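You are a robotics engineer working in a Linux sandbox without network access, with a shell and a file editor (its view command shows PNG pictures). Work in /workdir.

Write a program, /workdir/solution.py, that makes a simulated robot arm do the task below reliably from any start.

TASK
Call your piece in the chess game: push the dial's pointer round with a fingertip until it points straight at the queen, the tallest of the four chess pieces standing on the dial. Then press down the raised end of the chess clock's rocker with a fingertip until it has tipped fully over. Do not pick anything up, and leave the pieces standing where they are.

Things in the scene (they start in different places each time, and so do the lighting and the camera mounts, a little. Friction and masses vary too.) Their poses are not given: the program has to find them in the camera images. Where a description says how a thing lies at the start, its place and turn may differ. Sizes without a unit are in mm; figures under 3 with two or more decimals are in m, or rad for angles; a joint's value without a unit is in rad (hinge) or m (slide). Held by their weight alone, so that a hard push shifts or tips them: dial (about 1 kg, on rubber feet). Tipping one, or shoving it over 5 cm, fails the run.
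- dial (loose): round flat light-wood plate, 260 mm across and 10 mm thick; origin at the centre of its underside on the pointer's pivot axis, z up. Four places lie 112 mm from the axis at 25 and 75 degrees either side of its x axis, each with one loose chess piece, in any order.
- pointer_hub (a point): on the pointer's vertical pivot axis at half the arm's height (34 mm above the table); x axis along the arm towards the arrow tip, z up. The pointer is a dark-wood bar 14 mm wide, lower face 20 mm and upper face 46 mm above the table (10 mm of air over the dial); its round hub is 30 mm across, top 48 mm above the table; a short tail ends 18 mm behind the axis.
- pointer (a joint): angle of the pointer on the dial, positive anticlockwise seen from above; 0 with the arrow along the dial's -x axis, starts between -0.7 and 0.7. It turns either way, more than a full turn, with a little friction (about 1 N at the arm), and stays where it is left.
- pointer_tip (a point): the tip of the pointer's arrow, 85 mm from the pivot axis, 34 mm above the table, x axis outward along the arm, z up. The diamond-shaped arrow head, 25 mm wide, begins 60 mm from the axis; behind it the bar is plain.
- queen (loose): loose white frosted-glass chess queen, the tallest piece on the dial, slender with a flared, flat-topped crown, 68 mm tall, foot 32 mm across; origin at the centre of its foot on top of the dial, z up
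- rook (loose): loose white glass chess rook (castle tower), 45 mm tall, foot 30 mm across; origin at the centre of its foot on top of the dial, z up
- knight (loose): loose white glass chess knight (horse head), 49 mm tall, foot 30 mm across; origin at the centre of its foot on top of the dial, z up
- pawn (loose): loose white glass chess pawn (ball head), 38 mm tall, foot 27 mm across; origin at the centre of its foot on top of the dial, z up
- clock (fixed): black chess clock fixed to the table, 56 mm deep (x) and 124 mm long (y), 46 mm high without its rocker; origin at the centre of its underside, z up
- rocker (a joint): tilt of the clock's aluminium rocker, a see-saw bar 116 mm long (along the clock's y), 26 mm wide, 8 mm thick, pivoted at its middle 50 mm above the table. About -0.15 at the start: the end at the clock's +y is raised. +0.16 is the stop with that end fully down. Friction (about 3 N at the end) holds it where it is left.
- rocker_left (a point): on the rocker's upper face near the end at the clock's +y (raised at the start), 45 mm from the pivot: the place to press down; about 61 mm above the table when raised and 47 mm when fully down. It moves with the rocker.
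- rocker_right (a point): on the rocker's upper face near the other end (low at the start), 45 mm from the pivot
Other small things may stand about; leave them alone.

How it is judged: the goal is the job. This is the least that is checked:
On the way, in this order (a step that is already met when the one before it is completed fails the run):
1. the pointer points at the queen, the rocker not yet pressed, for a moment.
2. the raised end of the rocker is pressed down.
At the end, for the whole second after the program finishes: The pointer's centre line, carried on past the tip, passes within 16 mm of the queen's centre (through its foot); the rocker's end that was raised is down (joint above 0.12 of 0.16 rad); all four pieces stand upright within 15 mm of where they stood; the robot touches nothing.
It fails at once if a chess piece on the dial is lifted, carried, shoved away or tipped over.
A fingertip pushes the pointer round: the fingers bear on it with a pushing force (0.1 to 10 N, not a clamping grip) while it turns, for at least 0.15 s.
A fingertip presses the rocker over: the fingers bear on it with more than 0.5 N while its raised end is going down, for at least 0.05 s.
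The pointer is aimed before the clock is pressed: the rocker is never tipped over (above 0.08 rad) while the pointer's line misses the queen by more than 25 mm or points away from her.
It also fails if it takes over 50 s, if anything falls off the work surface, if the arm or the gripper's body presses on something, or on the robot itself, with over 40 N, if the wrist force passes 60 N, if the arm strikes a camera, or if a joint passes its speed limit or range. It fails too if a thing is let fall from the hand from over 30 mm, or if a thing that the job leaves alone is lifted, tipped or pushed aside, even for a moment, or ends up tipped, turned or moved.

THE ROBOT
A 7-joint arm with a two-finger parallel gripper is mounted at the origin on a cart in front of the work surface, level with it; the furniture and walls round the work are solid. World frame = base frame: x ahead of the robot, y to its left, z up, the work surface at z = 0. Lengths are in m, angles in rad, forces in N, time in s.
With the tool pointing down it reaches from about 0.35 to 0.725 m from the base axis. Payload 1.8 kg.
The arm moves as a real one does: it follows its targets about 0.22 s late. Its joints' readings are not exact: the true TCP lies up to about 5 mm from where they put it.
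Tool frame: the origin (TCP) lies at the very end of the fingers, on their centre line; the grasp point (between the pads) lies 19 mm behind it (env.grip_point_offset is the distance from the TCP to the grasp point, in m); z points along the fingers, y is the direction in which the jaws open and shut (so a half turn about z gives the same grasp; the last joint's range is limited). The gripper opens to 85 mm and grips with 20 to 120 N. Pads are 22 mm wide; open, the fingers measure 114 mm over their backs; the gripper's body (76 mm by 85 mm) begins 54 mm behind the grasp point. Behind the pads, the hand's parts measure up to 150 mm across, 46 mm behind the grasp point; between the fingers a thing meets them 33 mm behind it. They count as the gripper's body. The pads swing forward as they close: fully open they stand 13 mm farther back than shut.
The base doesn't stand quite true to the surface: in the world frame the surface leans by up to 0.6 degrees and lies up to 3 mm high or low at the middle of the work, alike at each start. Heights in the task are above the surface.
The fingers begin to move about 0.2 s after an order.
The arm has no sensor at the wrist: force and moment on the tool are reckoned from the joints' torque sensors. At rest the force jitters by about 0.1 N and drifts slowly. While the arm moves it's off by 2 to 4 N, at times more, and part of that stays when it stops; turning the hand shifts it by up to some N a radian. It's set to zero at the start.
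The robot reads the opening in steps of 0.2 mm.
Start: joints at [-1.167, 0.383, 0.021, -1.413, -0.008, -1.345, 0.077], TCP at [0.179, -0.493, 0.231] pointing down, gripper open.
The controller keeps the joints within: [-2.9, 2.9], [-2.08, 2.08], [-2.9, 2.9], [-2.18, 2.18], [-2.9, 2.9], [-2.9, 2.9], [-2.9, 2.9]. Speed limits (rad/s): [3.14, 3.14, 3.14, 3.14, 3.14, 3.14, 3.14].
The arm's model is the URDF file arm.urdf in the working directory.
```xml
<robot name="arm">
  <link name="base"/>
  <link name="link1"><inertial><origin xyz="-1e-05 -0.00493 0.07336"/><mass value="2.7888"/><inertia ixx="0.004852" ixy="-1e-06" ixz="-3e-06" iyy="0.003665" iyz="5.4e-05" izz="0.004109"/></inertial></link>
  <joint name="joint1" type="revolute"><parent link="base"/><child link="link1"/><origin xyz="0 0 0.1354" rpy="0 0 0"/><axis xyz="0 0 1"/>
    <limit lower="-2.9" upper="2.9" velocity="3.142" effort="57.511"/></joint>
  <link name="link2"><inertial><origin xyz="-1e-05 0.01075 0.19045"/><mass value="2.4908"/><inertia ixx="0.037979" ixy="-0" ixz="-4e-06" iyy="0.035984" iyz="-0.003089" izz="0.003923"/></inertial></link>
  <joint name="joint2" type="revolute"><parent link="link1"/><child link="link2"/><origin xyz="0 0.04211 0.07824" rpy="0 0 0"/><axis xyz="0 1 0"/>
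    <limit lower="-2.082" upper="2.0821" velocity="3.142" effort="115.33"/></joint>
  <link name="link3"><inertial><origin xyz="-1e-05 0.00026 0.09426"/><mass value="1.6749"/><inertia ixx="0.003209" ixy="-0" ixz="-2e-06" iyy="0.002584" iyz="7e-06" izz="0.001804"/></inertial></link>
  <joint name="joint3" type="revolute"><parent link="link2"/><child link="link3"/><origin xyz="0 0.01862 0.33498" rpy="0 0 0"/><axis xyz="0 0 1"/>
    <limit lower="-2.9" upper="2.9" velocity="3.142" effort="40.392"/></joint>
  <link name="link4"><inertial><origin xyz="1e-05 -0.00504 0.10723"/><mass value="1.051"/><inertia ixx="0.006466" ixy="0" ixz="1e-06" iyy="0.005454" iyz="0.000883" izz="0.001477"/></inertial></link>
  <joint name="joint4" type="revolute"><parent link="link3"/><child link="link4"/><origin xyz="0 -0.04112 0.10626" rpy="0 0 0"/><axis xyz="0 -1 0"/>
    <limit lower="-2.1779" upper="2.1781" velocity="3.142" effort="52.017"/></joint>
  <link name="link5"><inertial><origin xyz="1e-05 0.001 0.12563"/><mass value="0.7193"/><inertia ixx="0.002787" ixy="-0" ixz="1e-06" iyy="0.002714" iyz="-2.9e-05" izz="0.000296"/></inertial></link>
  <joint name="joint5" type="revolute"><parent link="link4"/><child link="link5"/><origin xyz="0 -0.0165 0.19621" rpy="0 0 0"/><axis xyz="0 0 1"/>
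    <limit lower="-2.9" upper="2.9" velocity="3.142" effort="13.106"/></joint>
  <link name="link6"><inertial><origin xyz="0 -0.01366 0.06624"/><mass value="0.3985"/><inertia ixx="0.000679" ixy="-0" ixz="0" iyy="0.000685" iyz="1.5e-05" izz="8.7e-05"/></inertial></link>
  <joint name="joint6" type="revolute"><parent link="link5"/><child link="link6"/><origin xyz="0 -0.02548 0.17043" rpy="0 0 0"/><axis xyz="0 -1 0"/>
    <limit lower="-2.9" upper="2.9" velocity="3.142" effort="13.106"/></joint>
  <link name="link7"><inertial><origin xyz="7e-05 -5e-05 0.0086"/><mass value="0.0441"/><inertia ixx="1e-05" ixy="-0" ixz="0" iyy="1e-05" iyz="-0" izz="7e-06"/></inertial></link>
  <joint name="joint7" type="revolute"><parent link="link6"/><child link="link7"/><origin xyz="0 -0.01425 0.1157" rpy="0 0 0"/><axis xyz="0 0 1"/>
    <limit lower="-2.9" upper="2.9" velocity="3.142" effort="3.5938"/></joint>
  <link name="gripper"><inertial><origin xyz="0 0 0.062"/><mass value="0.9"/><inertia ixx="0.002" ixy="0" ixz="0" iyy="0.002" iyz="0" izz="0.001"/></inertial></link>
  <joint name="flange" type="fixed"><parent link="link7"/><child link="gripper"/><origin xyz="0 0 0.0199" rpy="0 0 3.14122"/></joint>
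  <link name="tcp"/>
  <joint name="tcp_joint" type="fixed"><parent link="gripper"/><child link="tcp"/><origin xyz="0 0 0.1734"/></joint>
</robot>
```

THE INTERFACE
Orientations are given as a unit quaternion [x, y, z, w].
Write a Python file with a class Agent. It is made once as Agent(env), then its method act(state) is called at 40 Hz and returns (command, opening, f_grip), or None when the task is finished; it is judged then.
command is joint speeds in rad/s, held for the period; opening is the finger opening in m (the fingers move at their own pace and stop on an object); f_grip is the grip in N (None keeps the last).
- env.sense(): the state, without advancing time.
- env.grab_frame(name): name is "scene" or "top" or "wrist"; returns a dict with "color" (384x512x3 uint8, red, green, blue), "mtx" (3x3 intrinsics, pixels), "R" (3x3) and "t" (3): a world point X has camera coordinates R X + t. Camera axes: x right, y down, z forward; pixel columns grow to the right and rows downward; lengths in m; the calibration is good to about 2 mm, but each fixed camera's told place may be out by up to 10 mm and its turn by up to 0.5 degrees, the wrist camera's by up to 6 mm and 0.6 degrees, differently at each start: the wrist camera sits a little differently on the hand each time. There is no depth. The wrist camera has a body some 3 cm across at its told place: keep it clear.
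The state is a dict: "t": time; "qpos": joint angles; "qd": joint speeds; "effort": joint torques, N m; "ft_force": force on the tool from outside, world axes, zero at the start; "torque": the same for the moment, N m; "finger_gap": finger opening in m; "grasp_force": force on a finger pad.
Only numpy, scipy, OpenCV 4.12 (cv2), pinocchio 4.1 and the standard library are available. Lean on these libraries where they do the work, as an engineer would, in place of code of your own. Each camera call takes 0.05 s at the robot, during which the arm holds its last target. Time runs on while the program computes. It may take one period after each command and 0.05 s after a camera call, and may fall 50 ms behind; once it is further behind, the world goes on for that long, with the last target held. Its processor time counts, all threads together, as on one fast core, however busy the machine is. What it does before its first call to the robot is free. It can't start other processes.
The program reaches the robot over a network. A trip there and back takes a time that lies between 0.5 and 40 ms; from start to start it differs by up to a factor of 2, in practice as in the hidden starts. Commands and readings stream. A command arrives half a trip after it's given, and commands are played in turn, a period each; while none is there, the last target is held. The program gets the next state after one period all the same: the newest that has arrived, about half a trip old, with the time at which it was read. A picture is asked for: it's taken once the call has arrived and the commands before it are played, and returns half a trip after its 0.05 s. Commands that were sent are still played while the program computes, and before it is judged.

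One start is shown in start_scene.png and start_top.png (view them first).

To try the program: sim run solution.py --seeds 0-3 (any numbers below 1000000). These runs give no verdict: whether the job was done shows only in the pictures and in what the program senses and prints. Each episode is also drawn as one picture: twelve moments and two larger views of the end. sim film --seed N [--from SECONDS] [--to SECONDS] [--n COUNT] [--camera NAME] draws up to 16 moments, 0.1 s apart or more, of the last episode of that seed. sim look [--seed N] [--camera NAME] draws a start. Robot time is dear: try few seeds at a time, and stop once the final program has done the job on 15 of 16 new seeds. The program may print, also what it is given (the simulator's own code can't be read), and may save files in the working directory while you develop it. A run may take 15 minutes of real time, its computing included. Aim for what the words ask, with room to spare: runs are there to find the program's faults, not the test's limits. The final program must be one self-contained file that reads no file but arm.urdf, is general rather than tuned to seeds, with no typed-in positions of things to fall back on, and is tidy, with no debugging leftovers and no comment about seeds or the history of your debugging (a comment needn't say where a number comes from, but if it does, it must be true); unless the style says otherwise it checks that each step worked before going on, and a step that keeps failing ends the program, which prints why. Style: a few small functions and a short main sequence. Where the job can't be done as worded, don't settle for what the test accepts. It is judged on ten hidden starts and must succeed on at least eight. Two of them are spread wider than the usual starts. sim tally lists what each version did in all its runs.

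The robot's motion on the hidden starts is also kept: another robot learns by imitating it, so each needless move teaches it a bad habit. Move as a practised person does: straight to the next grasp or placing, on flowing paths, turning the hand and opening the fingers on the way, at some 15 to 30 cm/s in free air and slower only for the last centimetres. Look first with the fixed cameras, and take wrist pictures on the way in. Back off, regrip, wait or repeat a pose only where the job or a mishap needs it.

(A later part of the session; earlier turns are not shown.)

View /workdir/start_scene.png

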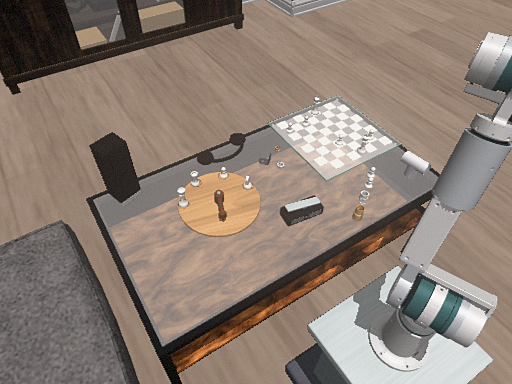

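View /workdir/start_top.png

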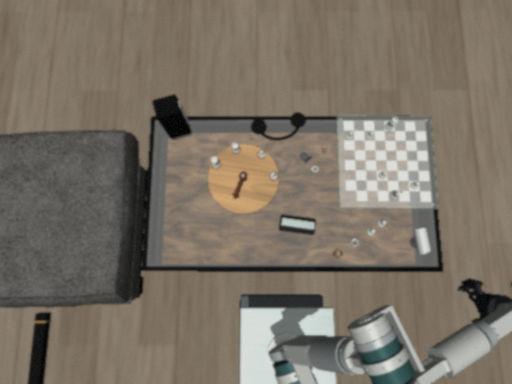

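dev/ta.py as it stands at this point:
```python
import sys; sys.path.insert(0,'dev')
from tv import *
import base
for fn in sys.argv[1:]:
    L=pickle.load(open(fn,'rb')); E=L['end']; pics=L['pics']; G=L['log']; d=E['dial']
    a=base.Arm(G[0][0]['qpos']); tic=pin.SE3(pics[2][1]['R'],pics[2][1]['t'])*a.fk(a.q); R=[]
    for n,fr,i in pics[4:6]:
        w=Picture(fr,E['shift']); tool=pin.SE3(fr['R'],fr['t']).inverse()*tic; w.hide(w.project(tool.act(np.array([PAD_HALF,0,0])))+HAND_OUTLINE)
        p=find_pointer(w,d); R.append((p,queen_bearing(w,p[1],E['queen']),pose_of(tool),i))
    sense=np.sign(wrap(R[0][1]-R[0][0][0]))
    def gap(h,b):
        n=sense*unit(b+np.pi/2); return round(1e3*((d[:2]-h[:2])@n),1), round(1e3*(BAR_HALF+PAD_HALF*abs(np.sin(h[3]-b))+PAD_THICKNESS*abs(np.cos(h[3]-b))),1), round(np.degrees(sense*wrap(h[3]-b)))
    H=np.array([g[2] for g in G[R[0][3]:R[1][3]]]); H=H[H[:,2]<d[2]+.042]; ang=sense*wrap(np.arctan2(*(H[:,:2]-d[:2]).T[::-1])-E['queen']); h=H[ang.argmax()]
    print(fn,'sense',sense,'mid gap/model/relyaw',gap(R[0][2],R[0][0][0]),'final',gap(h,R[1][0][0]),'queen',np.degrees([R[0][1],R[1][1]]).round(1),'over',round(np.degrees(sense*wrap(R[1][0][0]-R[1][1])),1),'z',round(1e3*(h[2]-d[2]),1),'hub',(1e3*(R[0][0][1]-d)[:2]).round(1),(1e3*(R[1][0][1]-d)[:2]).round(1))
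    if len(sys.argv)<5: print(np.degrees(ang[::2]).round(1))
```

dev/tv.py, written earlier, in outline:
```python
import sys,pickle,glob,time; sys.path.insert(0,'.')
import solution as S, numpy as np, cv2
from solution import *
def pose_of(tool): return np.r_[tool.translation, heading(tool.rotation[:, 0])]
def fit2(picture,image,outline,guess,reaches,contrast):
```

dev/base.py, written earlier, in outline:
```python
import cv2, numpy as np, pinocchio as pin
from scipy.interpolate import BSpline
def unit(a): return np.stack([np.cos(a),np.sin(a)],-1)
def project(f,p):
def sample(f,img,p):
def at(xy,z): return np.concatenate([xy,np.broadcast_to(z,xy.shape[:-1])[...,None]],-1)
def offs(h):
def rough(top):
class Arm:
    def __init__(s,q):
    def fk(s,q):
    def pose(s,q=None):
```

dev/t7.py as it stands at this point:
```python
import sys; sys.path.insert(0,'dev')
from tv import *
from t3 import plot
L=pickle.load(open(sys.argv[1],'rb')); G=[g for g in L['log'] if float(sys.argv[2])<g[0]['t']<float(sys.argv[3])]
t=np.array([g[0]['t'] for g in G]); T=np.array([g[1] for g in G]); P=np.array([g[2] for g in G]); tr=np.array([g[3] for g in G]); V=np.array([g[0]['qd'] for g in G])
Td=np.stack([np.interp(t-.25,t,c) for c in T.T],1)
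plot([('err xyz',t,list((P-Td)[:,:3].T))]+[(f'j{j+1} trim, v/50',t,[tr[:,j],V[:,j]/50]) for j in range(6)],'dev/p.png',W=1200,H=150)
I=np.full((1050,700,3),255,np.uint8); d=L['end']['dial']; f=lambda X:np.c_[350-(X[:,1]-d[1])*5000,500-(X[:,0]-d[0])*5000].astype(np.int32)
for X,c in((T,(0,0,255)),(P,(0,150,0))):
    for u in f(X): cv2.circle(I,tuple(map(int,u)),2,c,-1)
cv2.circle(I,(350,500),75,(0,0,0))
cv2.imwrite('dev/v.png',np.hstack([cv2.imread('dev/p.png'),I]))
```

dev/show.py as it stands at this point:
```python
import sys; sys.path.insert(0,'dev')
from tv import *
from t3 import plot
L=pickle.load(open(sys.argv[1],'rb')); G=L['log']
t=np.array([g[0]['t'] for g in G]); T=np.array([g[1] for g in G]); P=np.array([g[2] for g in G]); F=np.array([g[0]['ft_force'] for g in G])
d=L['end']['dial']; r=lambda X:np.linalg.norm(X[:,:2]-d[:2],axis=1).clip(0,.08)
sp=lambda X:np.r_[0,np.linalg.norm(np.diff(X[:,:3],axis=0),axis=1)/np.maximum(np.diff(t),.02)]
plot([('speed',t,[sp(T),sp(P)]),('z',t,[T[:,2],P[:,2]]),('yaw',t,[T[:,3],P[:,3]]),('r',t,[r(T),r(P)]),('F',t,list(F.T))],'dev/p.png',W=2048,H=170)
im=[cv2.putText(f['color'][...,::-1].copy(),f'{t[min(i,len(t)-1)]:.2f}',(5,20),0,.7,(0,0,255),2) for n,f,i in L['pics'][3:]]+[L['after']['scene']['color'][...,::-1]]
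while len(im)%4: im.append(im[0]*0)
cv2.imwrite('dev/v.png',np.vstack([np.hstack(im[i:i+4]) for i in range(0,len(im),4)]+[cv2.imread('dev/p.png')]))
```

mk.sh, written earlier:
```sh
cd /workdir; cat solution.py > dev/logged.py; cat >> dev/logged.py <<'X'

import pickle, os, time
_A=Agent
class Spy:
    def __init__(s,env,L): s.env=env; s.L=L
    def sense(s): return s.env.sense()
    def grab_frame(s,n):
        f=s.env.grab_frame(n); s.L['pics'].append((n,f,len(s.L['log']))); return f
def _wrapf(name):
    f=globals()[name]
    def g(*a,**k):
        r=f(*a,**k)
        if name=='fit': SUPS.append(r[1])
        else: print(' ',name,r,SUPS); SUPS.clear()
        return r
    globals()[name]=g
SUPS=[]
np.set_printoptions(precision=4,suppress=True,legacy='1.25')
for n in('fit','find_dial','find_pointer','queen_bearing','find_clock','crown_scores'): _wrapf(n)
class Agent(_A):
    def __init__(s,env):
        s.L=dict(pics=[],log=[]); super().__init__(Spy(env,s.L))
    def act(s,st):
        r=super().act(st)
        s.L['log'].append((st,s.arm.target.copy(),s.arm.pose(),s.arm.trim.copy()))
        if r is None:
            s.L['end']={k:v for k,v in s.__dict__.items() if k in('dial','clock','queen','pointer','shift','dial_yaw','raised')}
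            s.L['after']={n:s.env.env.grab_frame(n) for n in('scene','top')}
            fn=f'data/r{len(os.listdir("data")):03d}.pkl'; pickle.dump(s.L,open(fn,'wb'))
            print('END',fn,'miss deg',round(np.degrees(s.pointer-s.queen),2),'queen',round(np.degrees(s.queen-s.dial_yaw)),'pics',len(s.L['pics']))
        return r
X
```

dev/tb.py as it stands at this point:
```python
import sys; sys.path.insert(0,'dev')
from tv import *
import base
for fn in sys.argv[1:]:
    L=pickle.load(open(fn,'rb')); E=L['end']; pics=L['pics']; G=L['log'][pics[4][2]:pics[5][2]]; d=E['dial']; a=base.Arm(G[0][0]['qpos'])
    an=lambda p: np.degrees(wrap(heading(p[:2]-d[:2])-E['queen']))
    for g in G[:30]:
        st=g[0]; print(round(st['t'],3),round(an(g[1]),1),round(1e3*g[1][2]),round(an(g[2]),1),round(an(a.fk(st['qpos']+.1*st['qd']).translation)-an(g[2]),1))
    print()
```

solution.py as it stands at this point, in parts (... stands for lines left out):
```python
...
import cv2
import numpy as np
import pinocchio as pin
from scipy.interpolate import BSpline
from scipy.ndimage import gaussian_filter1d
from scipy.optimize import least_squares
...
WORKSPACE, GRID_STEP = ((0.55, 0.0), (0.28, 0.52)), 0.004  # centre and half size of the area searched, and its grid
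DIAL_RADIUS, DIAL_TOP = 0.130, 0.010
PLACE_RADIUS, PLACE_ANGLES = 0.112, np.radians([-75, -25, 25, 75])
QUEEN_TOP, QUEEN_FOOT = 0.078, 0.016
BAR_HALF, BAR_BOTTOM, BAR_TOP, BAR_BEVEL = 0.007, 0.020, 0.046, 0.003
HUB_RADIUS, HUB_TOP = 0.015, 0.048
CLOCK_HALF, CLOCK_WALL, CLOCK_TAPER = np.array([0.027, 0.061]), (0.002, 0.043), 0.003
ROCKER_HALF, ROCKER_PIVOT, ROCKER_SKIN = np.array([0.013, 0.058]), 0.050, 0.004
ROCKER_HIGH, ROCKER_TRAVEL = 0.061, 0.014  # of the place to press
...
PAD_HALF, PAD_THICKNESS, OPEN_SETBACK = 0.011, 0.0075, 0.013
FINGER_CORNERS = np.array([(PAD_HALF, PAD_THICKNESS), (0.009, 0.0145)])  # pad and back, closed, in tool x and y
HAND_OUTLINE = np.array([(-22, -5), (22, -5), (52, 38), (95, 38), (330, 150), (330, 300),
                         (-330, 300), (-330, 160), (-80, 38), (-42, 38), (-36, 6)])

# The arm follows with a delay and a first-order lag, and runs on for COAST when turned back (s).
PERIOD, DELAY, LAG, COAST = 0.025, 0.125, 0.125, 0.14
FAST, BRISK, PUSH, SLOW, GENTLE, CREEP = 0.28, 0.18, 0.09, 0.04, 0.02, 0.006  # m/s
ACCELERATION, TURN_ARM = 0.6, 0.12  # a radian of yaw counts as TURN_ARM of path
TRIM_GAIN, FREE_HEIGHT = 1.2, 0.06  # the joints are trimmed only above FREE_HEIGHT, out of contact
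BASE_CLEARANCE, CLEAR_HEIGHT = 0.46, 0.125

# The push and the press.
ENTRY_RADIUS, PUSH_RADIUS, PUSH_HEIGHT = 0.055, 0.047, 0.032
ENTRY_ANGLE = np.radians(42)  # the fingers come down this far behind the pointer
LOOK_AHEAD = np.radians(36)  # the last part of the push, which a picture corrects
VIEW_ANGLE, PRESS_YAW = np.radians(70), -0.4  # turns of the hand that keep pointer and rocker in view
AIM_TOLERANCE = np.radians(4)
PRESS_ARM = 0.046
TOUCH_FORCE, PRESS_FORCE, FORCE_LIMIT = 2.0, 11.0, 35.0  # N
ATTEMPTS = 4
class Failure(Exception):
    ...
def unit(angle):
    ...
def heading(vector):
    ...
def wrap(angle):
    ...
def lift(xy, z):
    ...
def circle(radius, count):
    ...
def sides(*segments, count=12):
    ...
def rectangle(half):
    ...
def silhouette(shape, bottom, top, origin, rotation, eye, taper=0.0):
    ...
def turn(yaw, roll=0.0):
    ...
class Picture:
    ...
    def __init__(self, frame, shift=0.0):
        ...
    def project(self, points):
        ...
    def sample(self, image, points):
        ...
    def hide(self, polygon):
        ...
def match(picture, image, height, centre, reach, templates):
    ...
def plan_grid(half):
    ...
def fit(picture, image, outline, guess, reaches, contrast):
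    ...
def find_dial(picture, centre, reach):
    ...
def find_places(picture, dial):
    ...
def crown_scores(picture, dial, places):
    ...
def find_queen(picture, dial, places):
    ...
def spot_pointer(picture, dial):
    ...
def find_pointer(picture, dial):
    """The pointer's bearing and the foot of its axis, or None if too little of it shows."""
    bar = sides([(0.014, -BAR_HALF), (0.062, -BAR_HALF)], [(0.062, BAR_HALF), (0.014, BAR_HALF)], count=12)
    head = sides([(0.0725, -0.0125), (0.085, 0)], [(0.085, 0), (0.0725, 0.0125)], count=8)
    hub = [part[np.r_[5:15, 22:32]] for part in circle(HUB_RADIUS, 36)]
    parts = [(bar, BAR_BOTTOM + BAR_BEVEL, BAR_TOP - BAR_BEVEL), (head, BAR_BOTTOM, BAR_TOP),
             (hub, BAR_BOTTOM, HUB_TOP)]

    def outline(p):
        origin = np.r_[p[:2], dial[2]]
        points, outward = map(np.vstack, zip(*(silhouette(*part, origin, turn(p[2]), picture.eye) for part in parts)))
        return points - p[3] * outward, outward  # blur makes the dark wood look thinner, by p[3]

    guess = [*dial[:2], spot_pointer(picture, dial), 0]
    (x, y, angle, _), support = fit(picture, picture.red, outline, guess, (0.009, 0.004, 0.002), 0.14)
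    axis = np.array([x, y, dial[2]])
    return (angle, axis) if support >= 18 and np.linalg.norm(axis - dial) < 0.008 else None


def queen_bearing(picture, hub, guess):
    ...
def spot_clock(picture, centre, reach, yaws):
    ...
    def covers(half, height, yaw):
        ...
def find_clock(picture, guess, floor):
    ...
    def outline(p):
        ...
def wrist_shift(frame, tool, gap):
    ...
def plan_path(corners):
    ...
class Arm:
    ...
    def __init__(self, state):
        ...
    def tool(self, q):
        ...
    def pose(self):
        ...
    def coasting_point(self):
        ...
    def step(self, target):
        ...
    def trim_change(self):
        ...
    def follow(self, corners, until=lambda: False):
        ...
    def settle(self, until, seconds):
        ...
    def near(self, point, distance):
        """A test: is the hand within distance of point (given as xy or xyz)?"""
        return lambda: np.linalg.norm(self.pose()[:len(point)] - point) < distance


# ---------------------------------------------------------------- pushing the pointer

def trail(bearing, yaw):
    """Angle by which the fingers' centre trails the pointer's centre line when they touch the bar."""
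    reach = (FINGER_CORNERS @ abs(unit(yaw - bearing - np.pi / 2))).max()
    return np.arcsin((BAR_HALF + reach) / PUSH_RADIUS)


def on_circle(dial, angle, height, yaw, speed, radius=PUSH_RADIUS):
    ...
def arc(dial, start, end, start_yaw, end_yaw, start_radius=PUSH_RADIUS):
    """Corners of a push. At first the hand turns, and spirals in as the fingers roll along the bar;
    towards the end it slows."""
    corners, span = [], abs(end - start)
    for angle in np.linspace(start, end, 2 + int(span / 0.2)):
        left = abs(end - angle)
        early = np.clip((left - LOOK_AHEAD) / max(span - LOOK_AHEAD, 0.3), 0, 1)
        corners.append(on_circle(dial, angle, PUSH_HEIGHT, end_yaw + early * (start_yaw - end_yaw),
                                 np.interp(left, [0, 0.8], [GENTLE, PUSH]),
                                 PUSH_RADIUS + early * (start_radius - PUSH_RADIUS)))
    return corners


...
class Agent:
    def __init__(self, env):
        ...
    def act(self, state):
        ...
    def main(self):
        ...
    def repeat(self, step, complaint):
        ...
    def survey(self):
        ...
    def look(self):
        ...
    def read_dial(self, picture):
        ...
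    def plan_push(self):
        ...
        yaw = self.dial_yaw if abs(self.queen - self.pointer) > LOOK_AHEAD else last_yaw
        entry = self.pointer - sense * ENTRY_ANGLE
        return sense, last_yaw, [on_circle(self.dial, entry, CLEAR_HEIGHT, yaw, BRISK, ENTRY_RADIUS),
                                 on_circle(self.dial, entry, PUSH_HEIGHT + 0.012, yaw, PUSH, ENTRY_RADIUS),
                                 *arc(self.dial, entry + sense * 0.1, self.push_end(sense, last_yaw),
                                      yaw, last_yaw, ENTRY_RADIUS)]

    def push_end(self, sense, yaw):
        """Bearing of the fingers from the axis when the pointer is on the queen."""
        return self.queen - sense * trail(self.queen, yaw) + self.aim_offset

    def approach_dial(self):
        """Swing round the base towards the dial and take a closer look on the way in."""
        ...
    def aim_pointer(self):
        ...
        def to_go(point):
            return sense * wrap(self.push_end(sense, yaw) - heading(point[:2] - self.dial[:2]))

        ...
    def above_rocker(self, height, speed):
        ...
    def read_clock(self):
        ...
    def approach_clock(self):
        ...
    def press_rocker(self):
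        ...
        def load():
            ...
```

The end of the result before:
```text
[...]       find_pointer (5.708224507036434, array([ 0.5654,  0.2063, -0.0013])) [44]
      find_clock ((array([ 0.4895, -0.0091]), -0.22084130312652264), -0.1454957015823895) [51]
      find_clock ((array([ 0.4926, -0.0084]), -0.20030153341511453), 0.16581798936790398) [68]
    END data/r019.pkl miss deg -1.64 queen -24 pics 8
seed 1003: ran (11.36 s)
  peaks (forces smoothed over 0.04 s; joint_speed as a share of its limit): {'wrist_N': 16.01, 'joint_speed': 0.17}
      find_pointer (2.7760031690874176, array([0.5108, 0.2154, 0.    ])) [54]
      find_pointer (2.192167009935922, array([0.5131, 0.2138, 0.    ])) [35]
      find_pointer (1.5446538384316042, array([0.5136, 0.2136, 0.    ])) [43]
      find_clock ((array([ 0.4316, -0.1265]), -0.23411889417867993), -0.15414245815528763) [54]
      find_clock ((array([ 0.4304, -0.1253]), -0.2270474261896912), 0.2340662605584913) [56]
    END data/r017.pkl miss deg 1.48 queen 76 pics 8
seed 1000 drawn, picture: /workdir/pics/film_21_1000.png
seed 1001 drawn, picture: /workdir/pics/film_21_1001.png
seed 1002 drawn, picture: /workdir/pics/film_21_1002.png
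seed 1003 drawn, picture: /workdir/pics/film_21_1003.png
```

```bash
cd /workdir; python dev/ta.py data/r017.pkl data/r018.pkl data/r019.pkl data/r020.pkl 2>&1 | sed 's/np.float64//g'; python dev/tb.py data/r018.pkl > /tmp/a;  python dev/tb.py data/r017.pkl > /tmp/b; paste /tmp/a /tmp/b; python - <<'E'
import sys; sys.path.insert(0,'dev')
from tv import *
import base
for fn in sorted(glob.glob('data/r0*'))[4:]:
    L=pickle.load(open(fn,'rb')); E=L['end']; pics=L['pics']; G=L['log']; a=base.Arm(G[0][0]['qpos'])
    mask=Picture(pics[2][1],E['shift']).project(a.fk(a.q).act(np.array([PAD_HALF,0,0])))+HAND_OUTLINE
    n,fr,i=pics[3]; w=Picture(fr,E['shift']); w.hide(mask); d=find_dial(w,E['dial'][:2],.04); v=(G[i][2]-G[i-2][2])[:3]/(G[i][0]['t']-G[i-2][0]['t'])
    tic=pin.SE3(pics[2][1]['R'],pics[2][1]['t'])*a.fk(a.q); tool=pin.SE3(fr['R'],fr['t']).inverse()*tic
    print(fn,(1e3*(d-E['dial'])).round(1),v.round(2),'frame pose - state',(1e3*(tool.translation-G[i][2][:3])).round(1),'dt',round(G[i+1][0]['t']-G[i][0]['t'],3))
E
python dev/t7.py data/r018.pkl 3.5 7.5
```

View /workdir/dev/v.png

```text
data/r017.pkl sense -1.0 mid gap/model/relyaw ((21.9), (19.9), 110) final ((21.2), (19.8), 72) queen [86.7 87. ] over -1.5 z 30.2 hub [-0.6  0.2] [-0.  0.]
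data/r018.pkl sense 1.0 mid gap/model/relyaw ((20.6), (19.7), 107) final ((20.2), (19.6), 75) queen [-43.6 -44. ] over -4.0 z 33.0 hub [-0.5  0. ] [-0. -0.]
data/r019.pkl sense 1.0 mid gap/model/relyaw ((19.0), (19.8), 109) final ((19.4), (19.8), 71) queen [-30.9 -31.3] over -1.6 z 31.2 hub [1.  0.3] [0. 0.]
data/r020.pkl sense -1.0 mid gap/model/relyaw ((20.1), (20.1), 114) final ((19.9), (19.8), 72) queen [100.7 101.4] over -0.5 z 31.3 hub [-0.6  0.5] [-0. -0.]
6.308 -41.3 30 -66.3 8.3	4.758 46.9 32 66.1 -8.1
6.383 -39.9 30 -59.8 9.0	4.833 45.4 32 60.3 -8.1
6.408 -38.4 30 -57.6 9.4	4.858 43.8 32 58.4 -7.5
6.433 -37.0 30 -55.0 9.9	4.883 42.3 32 56.5 -6.9
6.458 -35.9 30 -52.5 9.7	4.908 40.9 32 54.8 -6.4
6.483 -34.8 30 -49.9 9.5	4.933 39.6 32 53.1 -6.6
6.508 -33.7 30 -47.3 9.1	4.958 38.6 32 51.3 -6.7
6.533 -32.8 30 -45.0 8.3	4.983 37.6 32 49.6 -6.6
6.558 -31.9 30 -42.9 6.8	5.008 36.5 32 48.0 -6.3
6.583 -31.0 30 -41.3 6.1	5.033 35.5 32 46.4 -6.2
6.608 -30.2 30 -39.8 5.8	5.058 34.5 32 44.8 -5.8
6.633 -29.4 30 -38.3 5.7	5.083 33.5 32 43.4 -5.2
6.658 -28.7 30 -36.9 5.4	5.108 32.6 32 42.1 -5.0
6.683 -28.0 30 -35.5 5.6	5.133 31.7 32 40.8 -5.0
6.708 -27.2 30 -34.0 5.5	5.158 30.9 32 39.6 -4.9
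6.733 -27.5 31 -32.5 5.2	5.183 30.1 32 38.4 -4.7
6.758 -28.0 31 -31.2 4.5	5.208 29.3 32 37.2 -4.4
6.783 -28.6 32 -30.1 3.9	5.233 28.6 32 36.2 -4.3
6.808 -29.3 34 -29.2 3.2	5.258 27.8 32 35.1 -4.1
6.833 -30.0 35 -28.5 2.7	5.283 27.1 32 34.1 -4.0
6.858 -30.7 38 -27.9 1.9	5.308 26.5 32 33.1 -3.9
6.883 -31.4 40 -27.5 1.2	5.333 25.8 32 32.2 -3.8
6.908 -31.9 42 -27.3 0.7	5.358 25.2 32 31.2 -3.9
6.933 -32.4 45 -27.1 0.8	5.383 25.5 32 30.3 -3.7
6.958 -32.8 47 -26.9 0.6	5.408 26.0 33 29.3 -3.8
6.983 -33.2 50 -26.8 0.4	5.433 26.7 34 28.4 -3.3
7.008 -33.6 52 -26.6 0.3	5.458 27.6 35 27.5 -3.1
7.033 -33.9 55 -26.7 -0.7	5.483 28.4 37 26.7 -2.5
7.058 -34.2 58 -26.9 -1.6	5.508 29.3 39 26.2 -1.5
7.083 -34.5 60 -27.4 -2.3	5.533 30.0 41 25.9 -0.7
	
data/r009.pkl [-0.7  0.5 -0. ] [ 0.01  0.26 -0.06] frame pose - state [ 0.1  2.2 -0.5] dt 0.083
data/r010.pkl [-1.5  2.7 -0. ] [ 0.05  0.24 -0.07] frame pose - state [ 0.   0.1 -0. ] dt 0.075
data/r011.pkl [ 0.7 -0.  -0. ] [ 0.02  0.26 -0.06] frame pose - state [ 0.2  2.2 -0.6] dt 0.083
data/r012.pkl [-1.5  2.5 -0. ] [ 0.1   0.23 -0.08] frame pose - state [-0.  0. -0.] dt 0.075
data/r013.pkl [ 0.5  0.8 -0.2] [ 0.1   0.24 -0.06] frame pose - state [-0.   0.1 -0. ] dt 0.083
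data/r014.pkl [ 0.3  0.5 -0. ] [ 0.05  0.27 -0.06] frame pose - state [-0.   0.1 -0. ] dt 0.075
data/r015.pkl [-0.8  2.6  0. ] [ 0.08  0.24 -0.07] frame pose - state [-0.   0.1 -0. ] dt 0.075
data/r016.pkl [1.7 0.6 0. ] [ 0.05  0.27 -0.06] frame pose - state [-0.   0.1 -0. ] dt 0.075
data/r017.pkl [-2.1  1.1 -0. ] [ 0.    0.27 -0.08] frame pose - state [ 0.1  2.2 -0.7] dt 0.083
data/r018.pkl [ 1.5 -0.2  0. ] [ 0.05  0.27 -0.06] frame pose - state [ 0.   0.1 -0. ] dt 0.083
data/r019.pkl [-0.7  4.3  0.1] [ 0.07  0.25 -0.06] frame pose - state [-0.   0.1 -0. ] dt 0.075
data/r020.pkl [-2.9  0.6 -0.1] [ 0.08  0.23 -0.07] frame pose - state [-0.  0. -0.] dt 0.083
```

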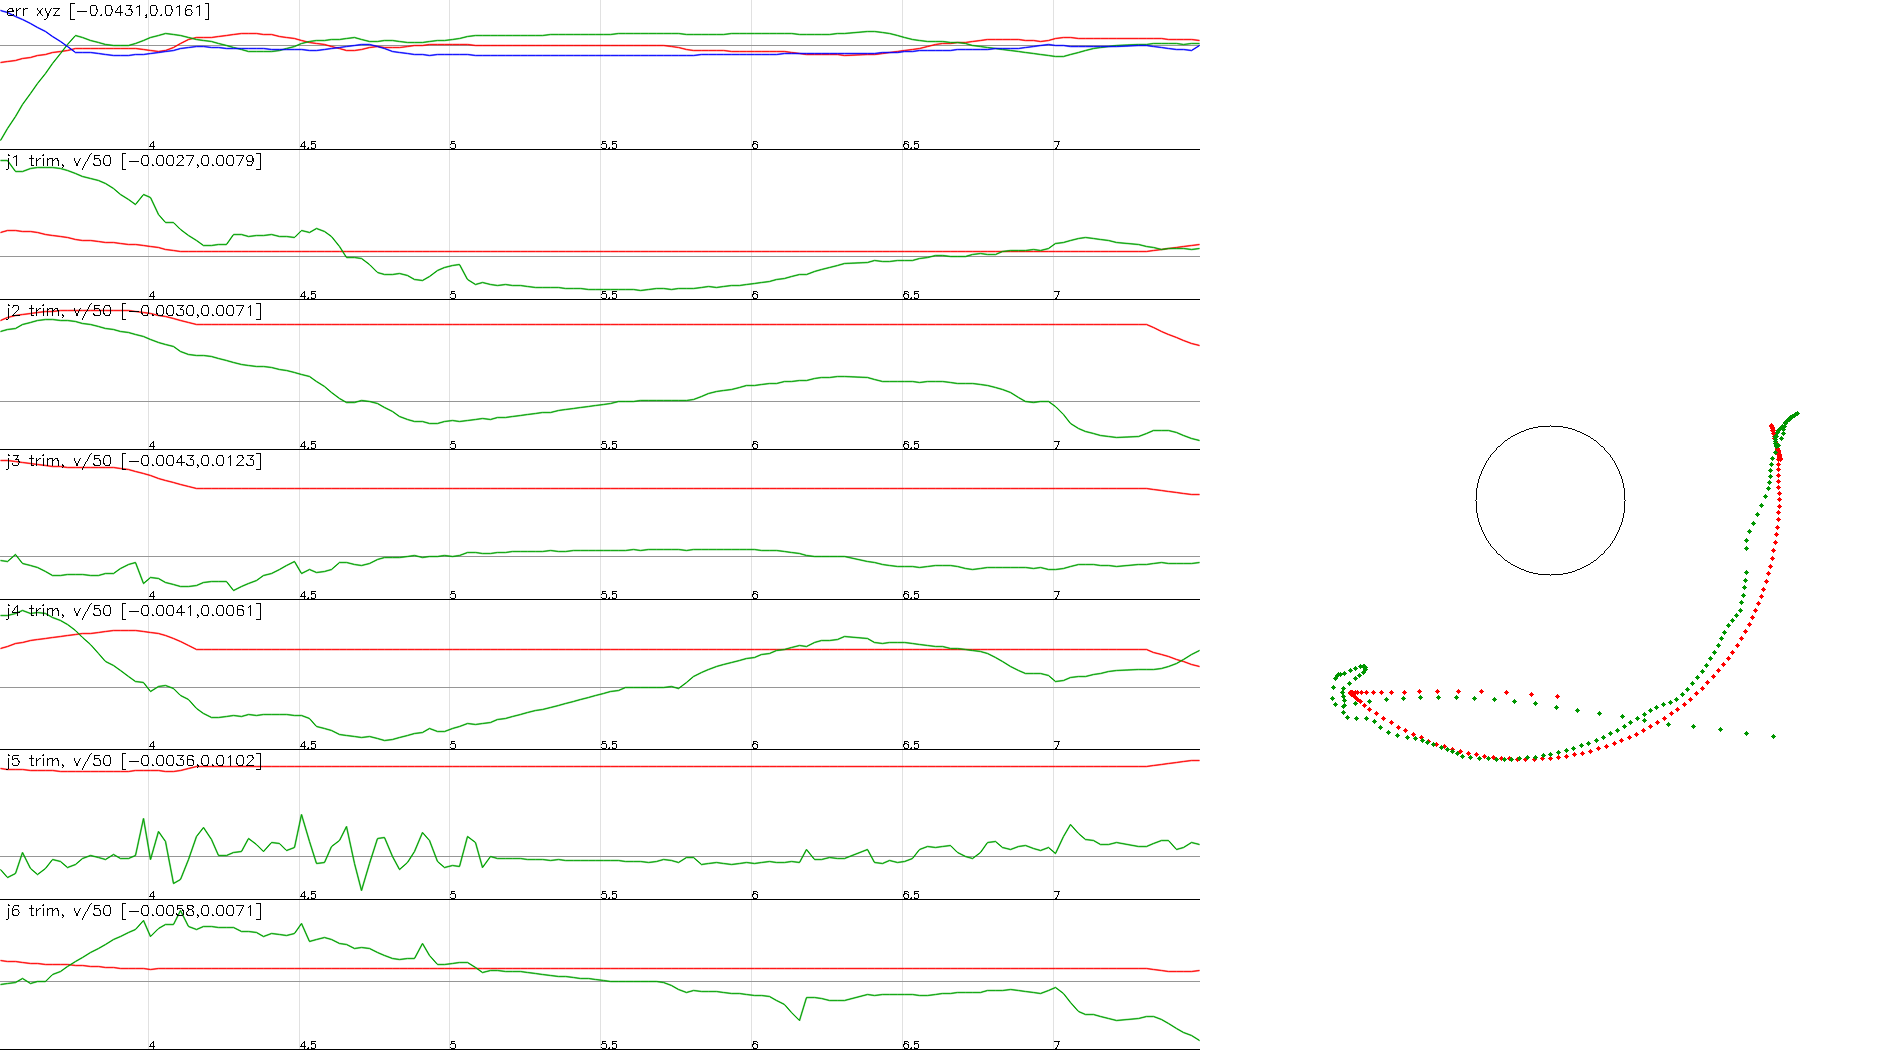

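```bash
cd /workdir; python - <<'E'
s=open('solution.py').read()
def rep(a,b):
    global s
    assert s.count(a)==1,a
    s=s.replace(a,b)
rep("np.linalg.norm(axis - dial) < 0.008","np.linalg.norm(axis - dial) < 0.012")
rep("np.interp(left, [0, 0.8], [GENTLE, PUSH])","np.interp(left, [0.12, 0.6], [GENTLE, PUSH])")
rep("0.04, 0.02, 0.006 ","0.04, 0.016, 0.006 ")
rep("def trail(bearing, yaw):","def trail(bearing, yaw, radius):")
rep("np.arcsin((BAR_HALF + reach) / PUSH_RADIUS)","np.arcsin(min((BAR_HALF + reach) / radius, 1.0))")
rep("def push_end(self, sense, yaw):","def push_end(self, sense, yaw, radius=PUSH_RADIUS):")
rep("trail(self.queen, yaw) + self","trail(self.queen, yaw, radius) + self")
rep("""            return sense * wrap(self.push_end(sense, yaw) - heading(point[:2] - self.dial[:2]))""","""            offset = point[:2] - self.dial[:2]
            return sense * wrap(self.push_end(sense, yaw, np.linalg.norm(offset)) - heading(offset))""")
rep("2 + int(span / 0.2)","2 + int(span / 0.12)")
open('solution.py','w').write(s)
E
sh dev/mk.sh; sim run dev/logged.py --seeds 1000,1002 | grep "seed\|peaks\|END\|Stop"; python dev/show.py data/r021.pkl
```

View /workdir/dev/v.png

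```text
seed 1000: ran (12.26 s)
  peaks (forces smoothed over 0.04 s; joint_speed as a share of its limit): {'wrist_N': 15.67, 'joint_speed': 0.23}
    END data/r021.pkl miss deg -1.01 queen -24 pics 8
seed 1002: ran (12.47 s)
  peaks (forces smoothed over 0.04 s; joint_speed as a share of its limit): {'wrist_N': 17.05, 'joint_speed': 0.4}
    END data/r022.pkl miss deg 2.7 queen -24 pics 8
seed 1000 drawn, picture: /workdir/pics/film_23_1000.png
seed 1002 drawn, picture: /workdir/pics/film_23_1002.png
```

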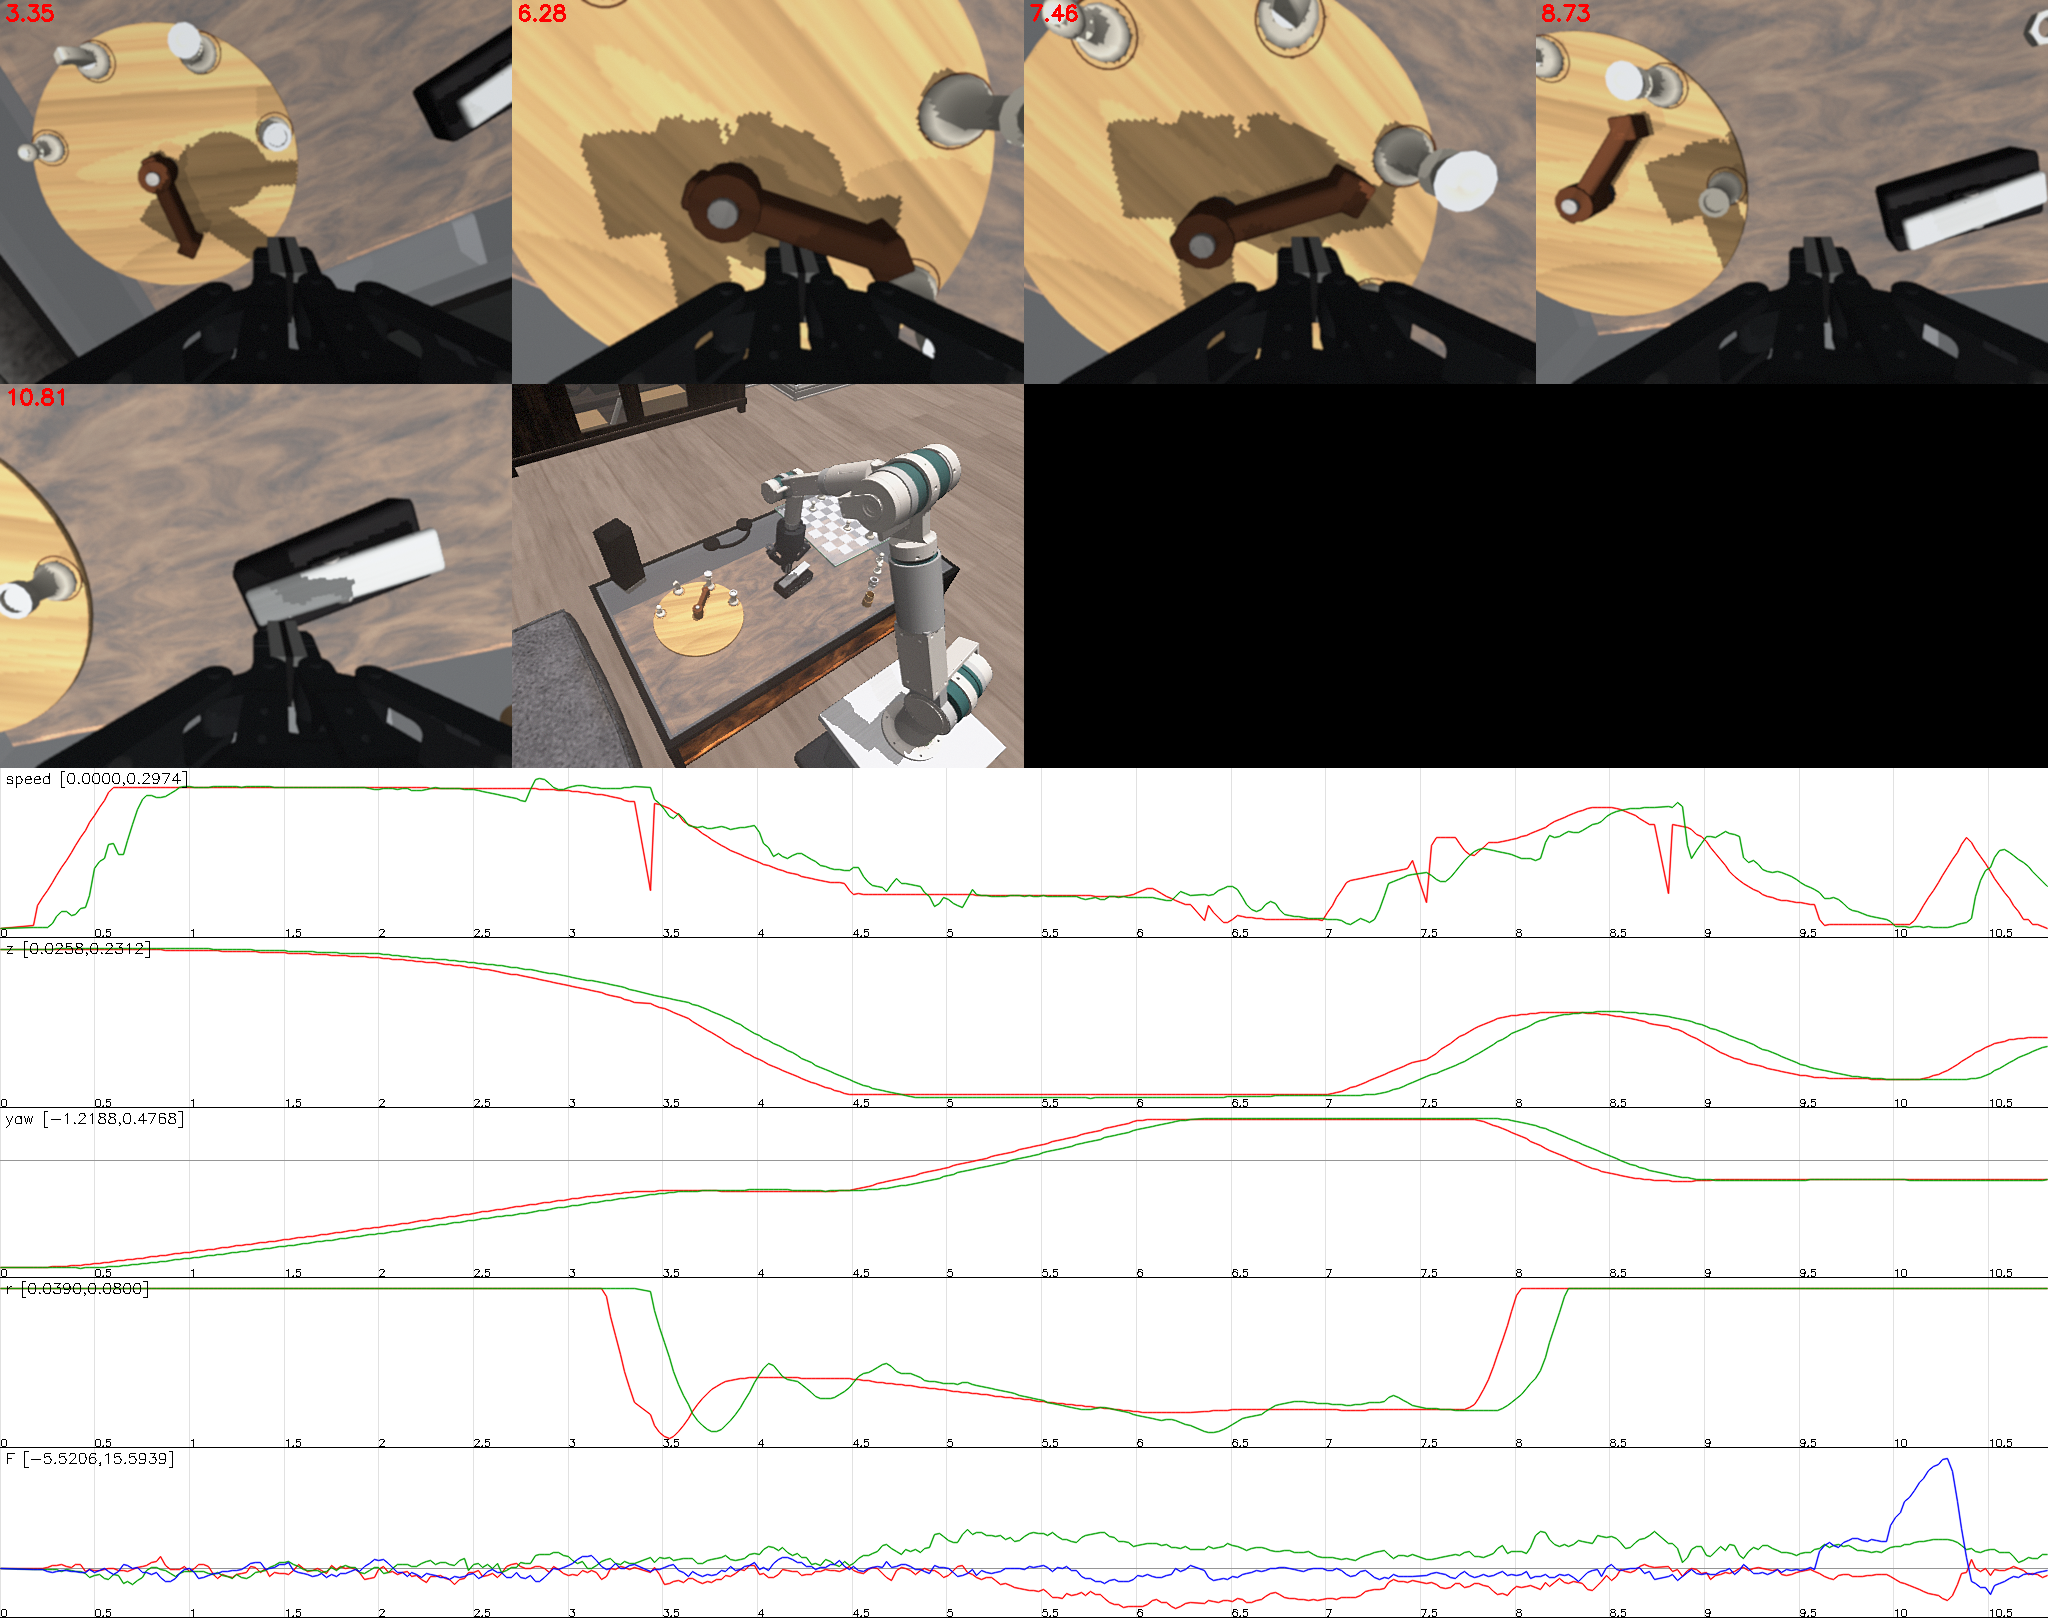

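```bash
cd /workdir; python dev/ta.py data/r021.pkl data/r022.pkl 2>&1 | sed 's/np.float64//g'; sed -i 's/G\[:30\]/G[:42]/; s/round(an(g\[2\]),1),/round(an(g[2]),1),round(1e3*np.linalg.norm(g[2][:2]-d[:2]),1),/' dev/tb.py; python dev/tb.py data/r021.pkl > /tmp/a;  python dev/tb.py data/r022.pkl > /tmp/b; paste /tmp/a /tmp/b
```

```text
data/r021.pkl sense 1.0 mid gap/model/relyaw ((20.7), (19.8), 109) final ((20.1), (19.8), 72) queen [-43.6 -44. ] over -1.0 z 31.7 hub [-0.5 -0. ] [ 0. -0.]
[-67.7 -58.9 -54.  -48.7 -44.  -40.9 -38.7 -36.5 -34.2 -32.5 -31.2 -30.  -28.9 -27.8 -26.8 -25.9 -25.6 -25.5 -25.6 -25.7 -26.7 -27.7]
data/r022.pkl sense 1.0 mid gap/model/relyaw ((19.4), (20.0), 112) final ((20.9), (20.1), 67) queen [-30.9 -31.3] over 2.7 z 31.2 hub [0.6 0.6] [-0. -0.]
[-74.2 -62.5 -56.5 -50.3 -45.5 -42.  -39.  -36.6 -34.7 -33.3 -32.1 -31.1 -30.4 -29.4 -28.5 -27.3 -26.4 -25.7 -24.9 -23.8 -22.9 -22.2 -21.9 -22.1 -23.1 -23.4
 -23.5]
6.283 -41.6 30 -67.7 42.4 8.5	6.308 -44.2 31 -74.2 36.6 11.5
6.358 -40.2 30 -61.1 40.8 9.4	6.383 -42.4 31 -65.3 34.5 12.3
6.383 -38.8 30 -58.9 40.4 9.0	6.408 -40.8 31 -62.5 34.0 11.8
6.408 -37.8 30 -56.5 40.4 9.6	6.433 -39.3 31 -59.6 33.9 11.6
6.433 -37.2 30 -54.0 40.7 10.0	6.458 -38.1 31 -56.5 34.3 11.5
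6.458 -36.9 30 -51.4 41.2 9.8	6.483 -37.2 31 -53.3 35.1 11.0
6.483 -36.6 30 -48.7 41.9 9.5	6.508 -36.7 31 -50.3 36.2 10.0
6.508 -36.1 30 -46.2 42.8 8.7	6.533 -36.4 31 -47.6 37.4 8.4
6.533 -35.4 30 -44.0 43.6 7.3	6.558 -36.0 31 -45.5 38.3 6.9
6.558 -34.7 30 -42.3 44.3 5.7	6.583 -35.4 31 -43.7 39.0 6.5
6.583 -34.0 30 -40.9 44.7 4.8	6.608 -34.8 31 -42.0 39.8 6.2
6.608 -33.4 30 -39.8 44.9 4.3	6.633 -34.1 31 -40.4 40.6 5.5
6.633 -32.8 30 -38.7 45.1 4.0	6.658 -33.4 31 -39.0 41.4 4.9
6.658 -32.3 30 -37.6 45.4 4.3	6.683 -32.7 31 -37.7 42.2 4.2
6.683 -31.7 30 -36.5 46.1 4.6	6.708 -32.1 31 -36.6 42.9 3.8
6.708 -31.2 30 -35.2 47.0 4.3	6.733 -31.5 31 -35.6 43.9 3.3
6.733 -30.7 30 -34.2 47.8 3.9	6.758 -31.0 31 -34.7 44.8 3.1
6.758 -30.2 30 -33.2 48.3 3.2	6.783 -30.4 31 -34.0 45.6 2.8
6.783 -29.7 30 -32.5 48.5 2.7	6.808 -29.9 31 -33.3 46.4 2.5
6.808 -29.2 30 -31.8 48.7 2.6	6.833 -29.4 31 -32.6 47.3 2.2
6.833 -28.7 30 -31.2 48.9 2.5	6.858 -28.9 31 -32.1 48.1 2.1
6.858 -28.2 30 -30.6 49.0 2.4	6.883 -28.4 31 -31.6 49.0 1.7
6.883 -27.7 30 -30.0 48.9 2.3	6.908 -27.9 31 -31.1 49.8 1.5
6.908 -27.2 30 -29.4 48.8 2.1	6.933 -27.4 31 -30.7 50.7 1.3
6.933 -26.7 30 -28.9 48.7 2.3	6.958 -26.9 31 -30.4 51.6 1.4
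6.958 -26.3 30 -28.4 48.6 2.1	6.983 -26.4 31 -29.8 52.8 1.9
6.983 -26.5 31 -27.8 48.4 2.1	7.008 -25.9 31 -29.4 53.0 1.6
7.008 -27.1 31 -27.3 48.3 2.0	7.033 -25.4 31 -29.0 52.9 1.9
7.033 -27.8 32 -26.8 48.2 2.0	7.058 -24.9 31 -28.5 52.7 2.2
7.058 -28.5 34 -26.3 48.1 1.7	7.083 -24.5 31 -27.9 52.6 2.4
7.083 -29.3 35 -25.9 48.0 1.3	7.108 -24.0 31 -27.3 52.5 2.1
7.108 -30.1 38 -25.7 48.0 0.4	7.133 -23.5 31 -26.8 52.4 1.9
7.133 -30.7 40 -25.6 48.0 0.2	7.158 -23.0 31 -26.4 52.3 1.6
7.158 -31.3 42 -25.6 48.1 0.2	7.183 -22.5 31 -26.0 52.2 1.4
7.183 -31.9 45 -25.5 48.3 0.2	7.208 -22.0 31 -25.7 52.2 1.4
7.208 -32.4 47 -25.5 48.5 -0.2	7.233 -21.5 31 -25.3 52.1 1.6
7.233 -32.8 50 -25.6 48.7 -0.1	7.258 -21.0 31 -24.9 52.0 1.9
7.258 -33.2 52 -25.6 48.6 -0.2	7.283 -21.4 31 -24.4 51.9 2.1
7.283 -33.6 55 -25.7 48.6 -0.4	7.308 -22.0 31 -23.8 51.8 2.0
7.308 -33.9 57 -26.1 49.0 -2.1	7.333 -22.9 32 -23.3 51.7 2.0
7.333 -34.2 60 -26.7 50.0 -2.1	7.358 -23.8 34 -22.9 51.5 1.8
7.358 -34.5 63 -27.2 50.6 -2.0	7.383 -24.9 35 -22.5 51.3 1.4
```

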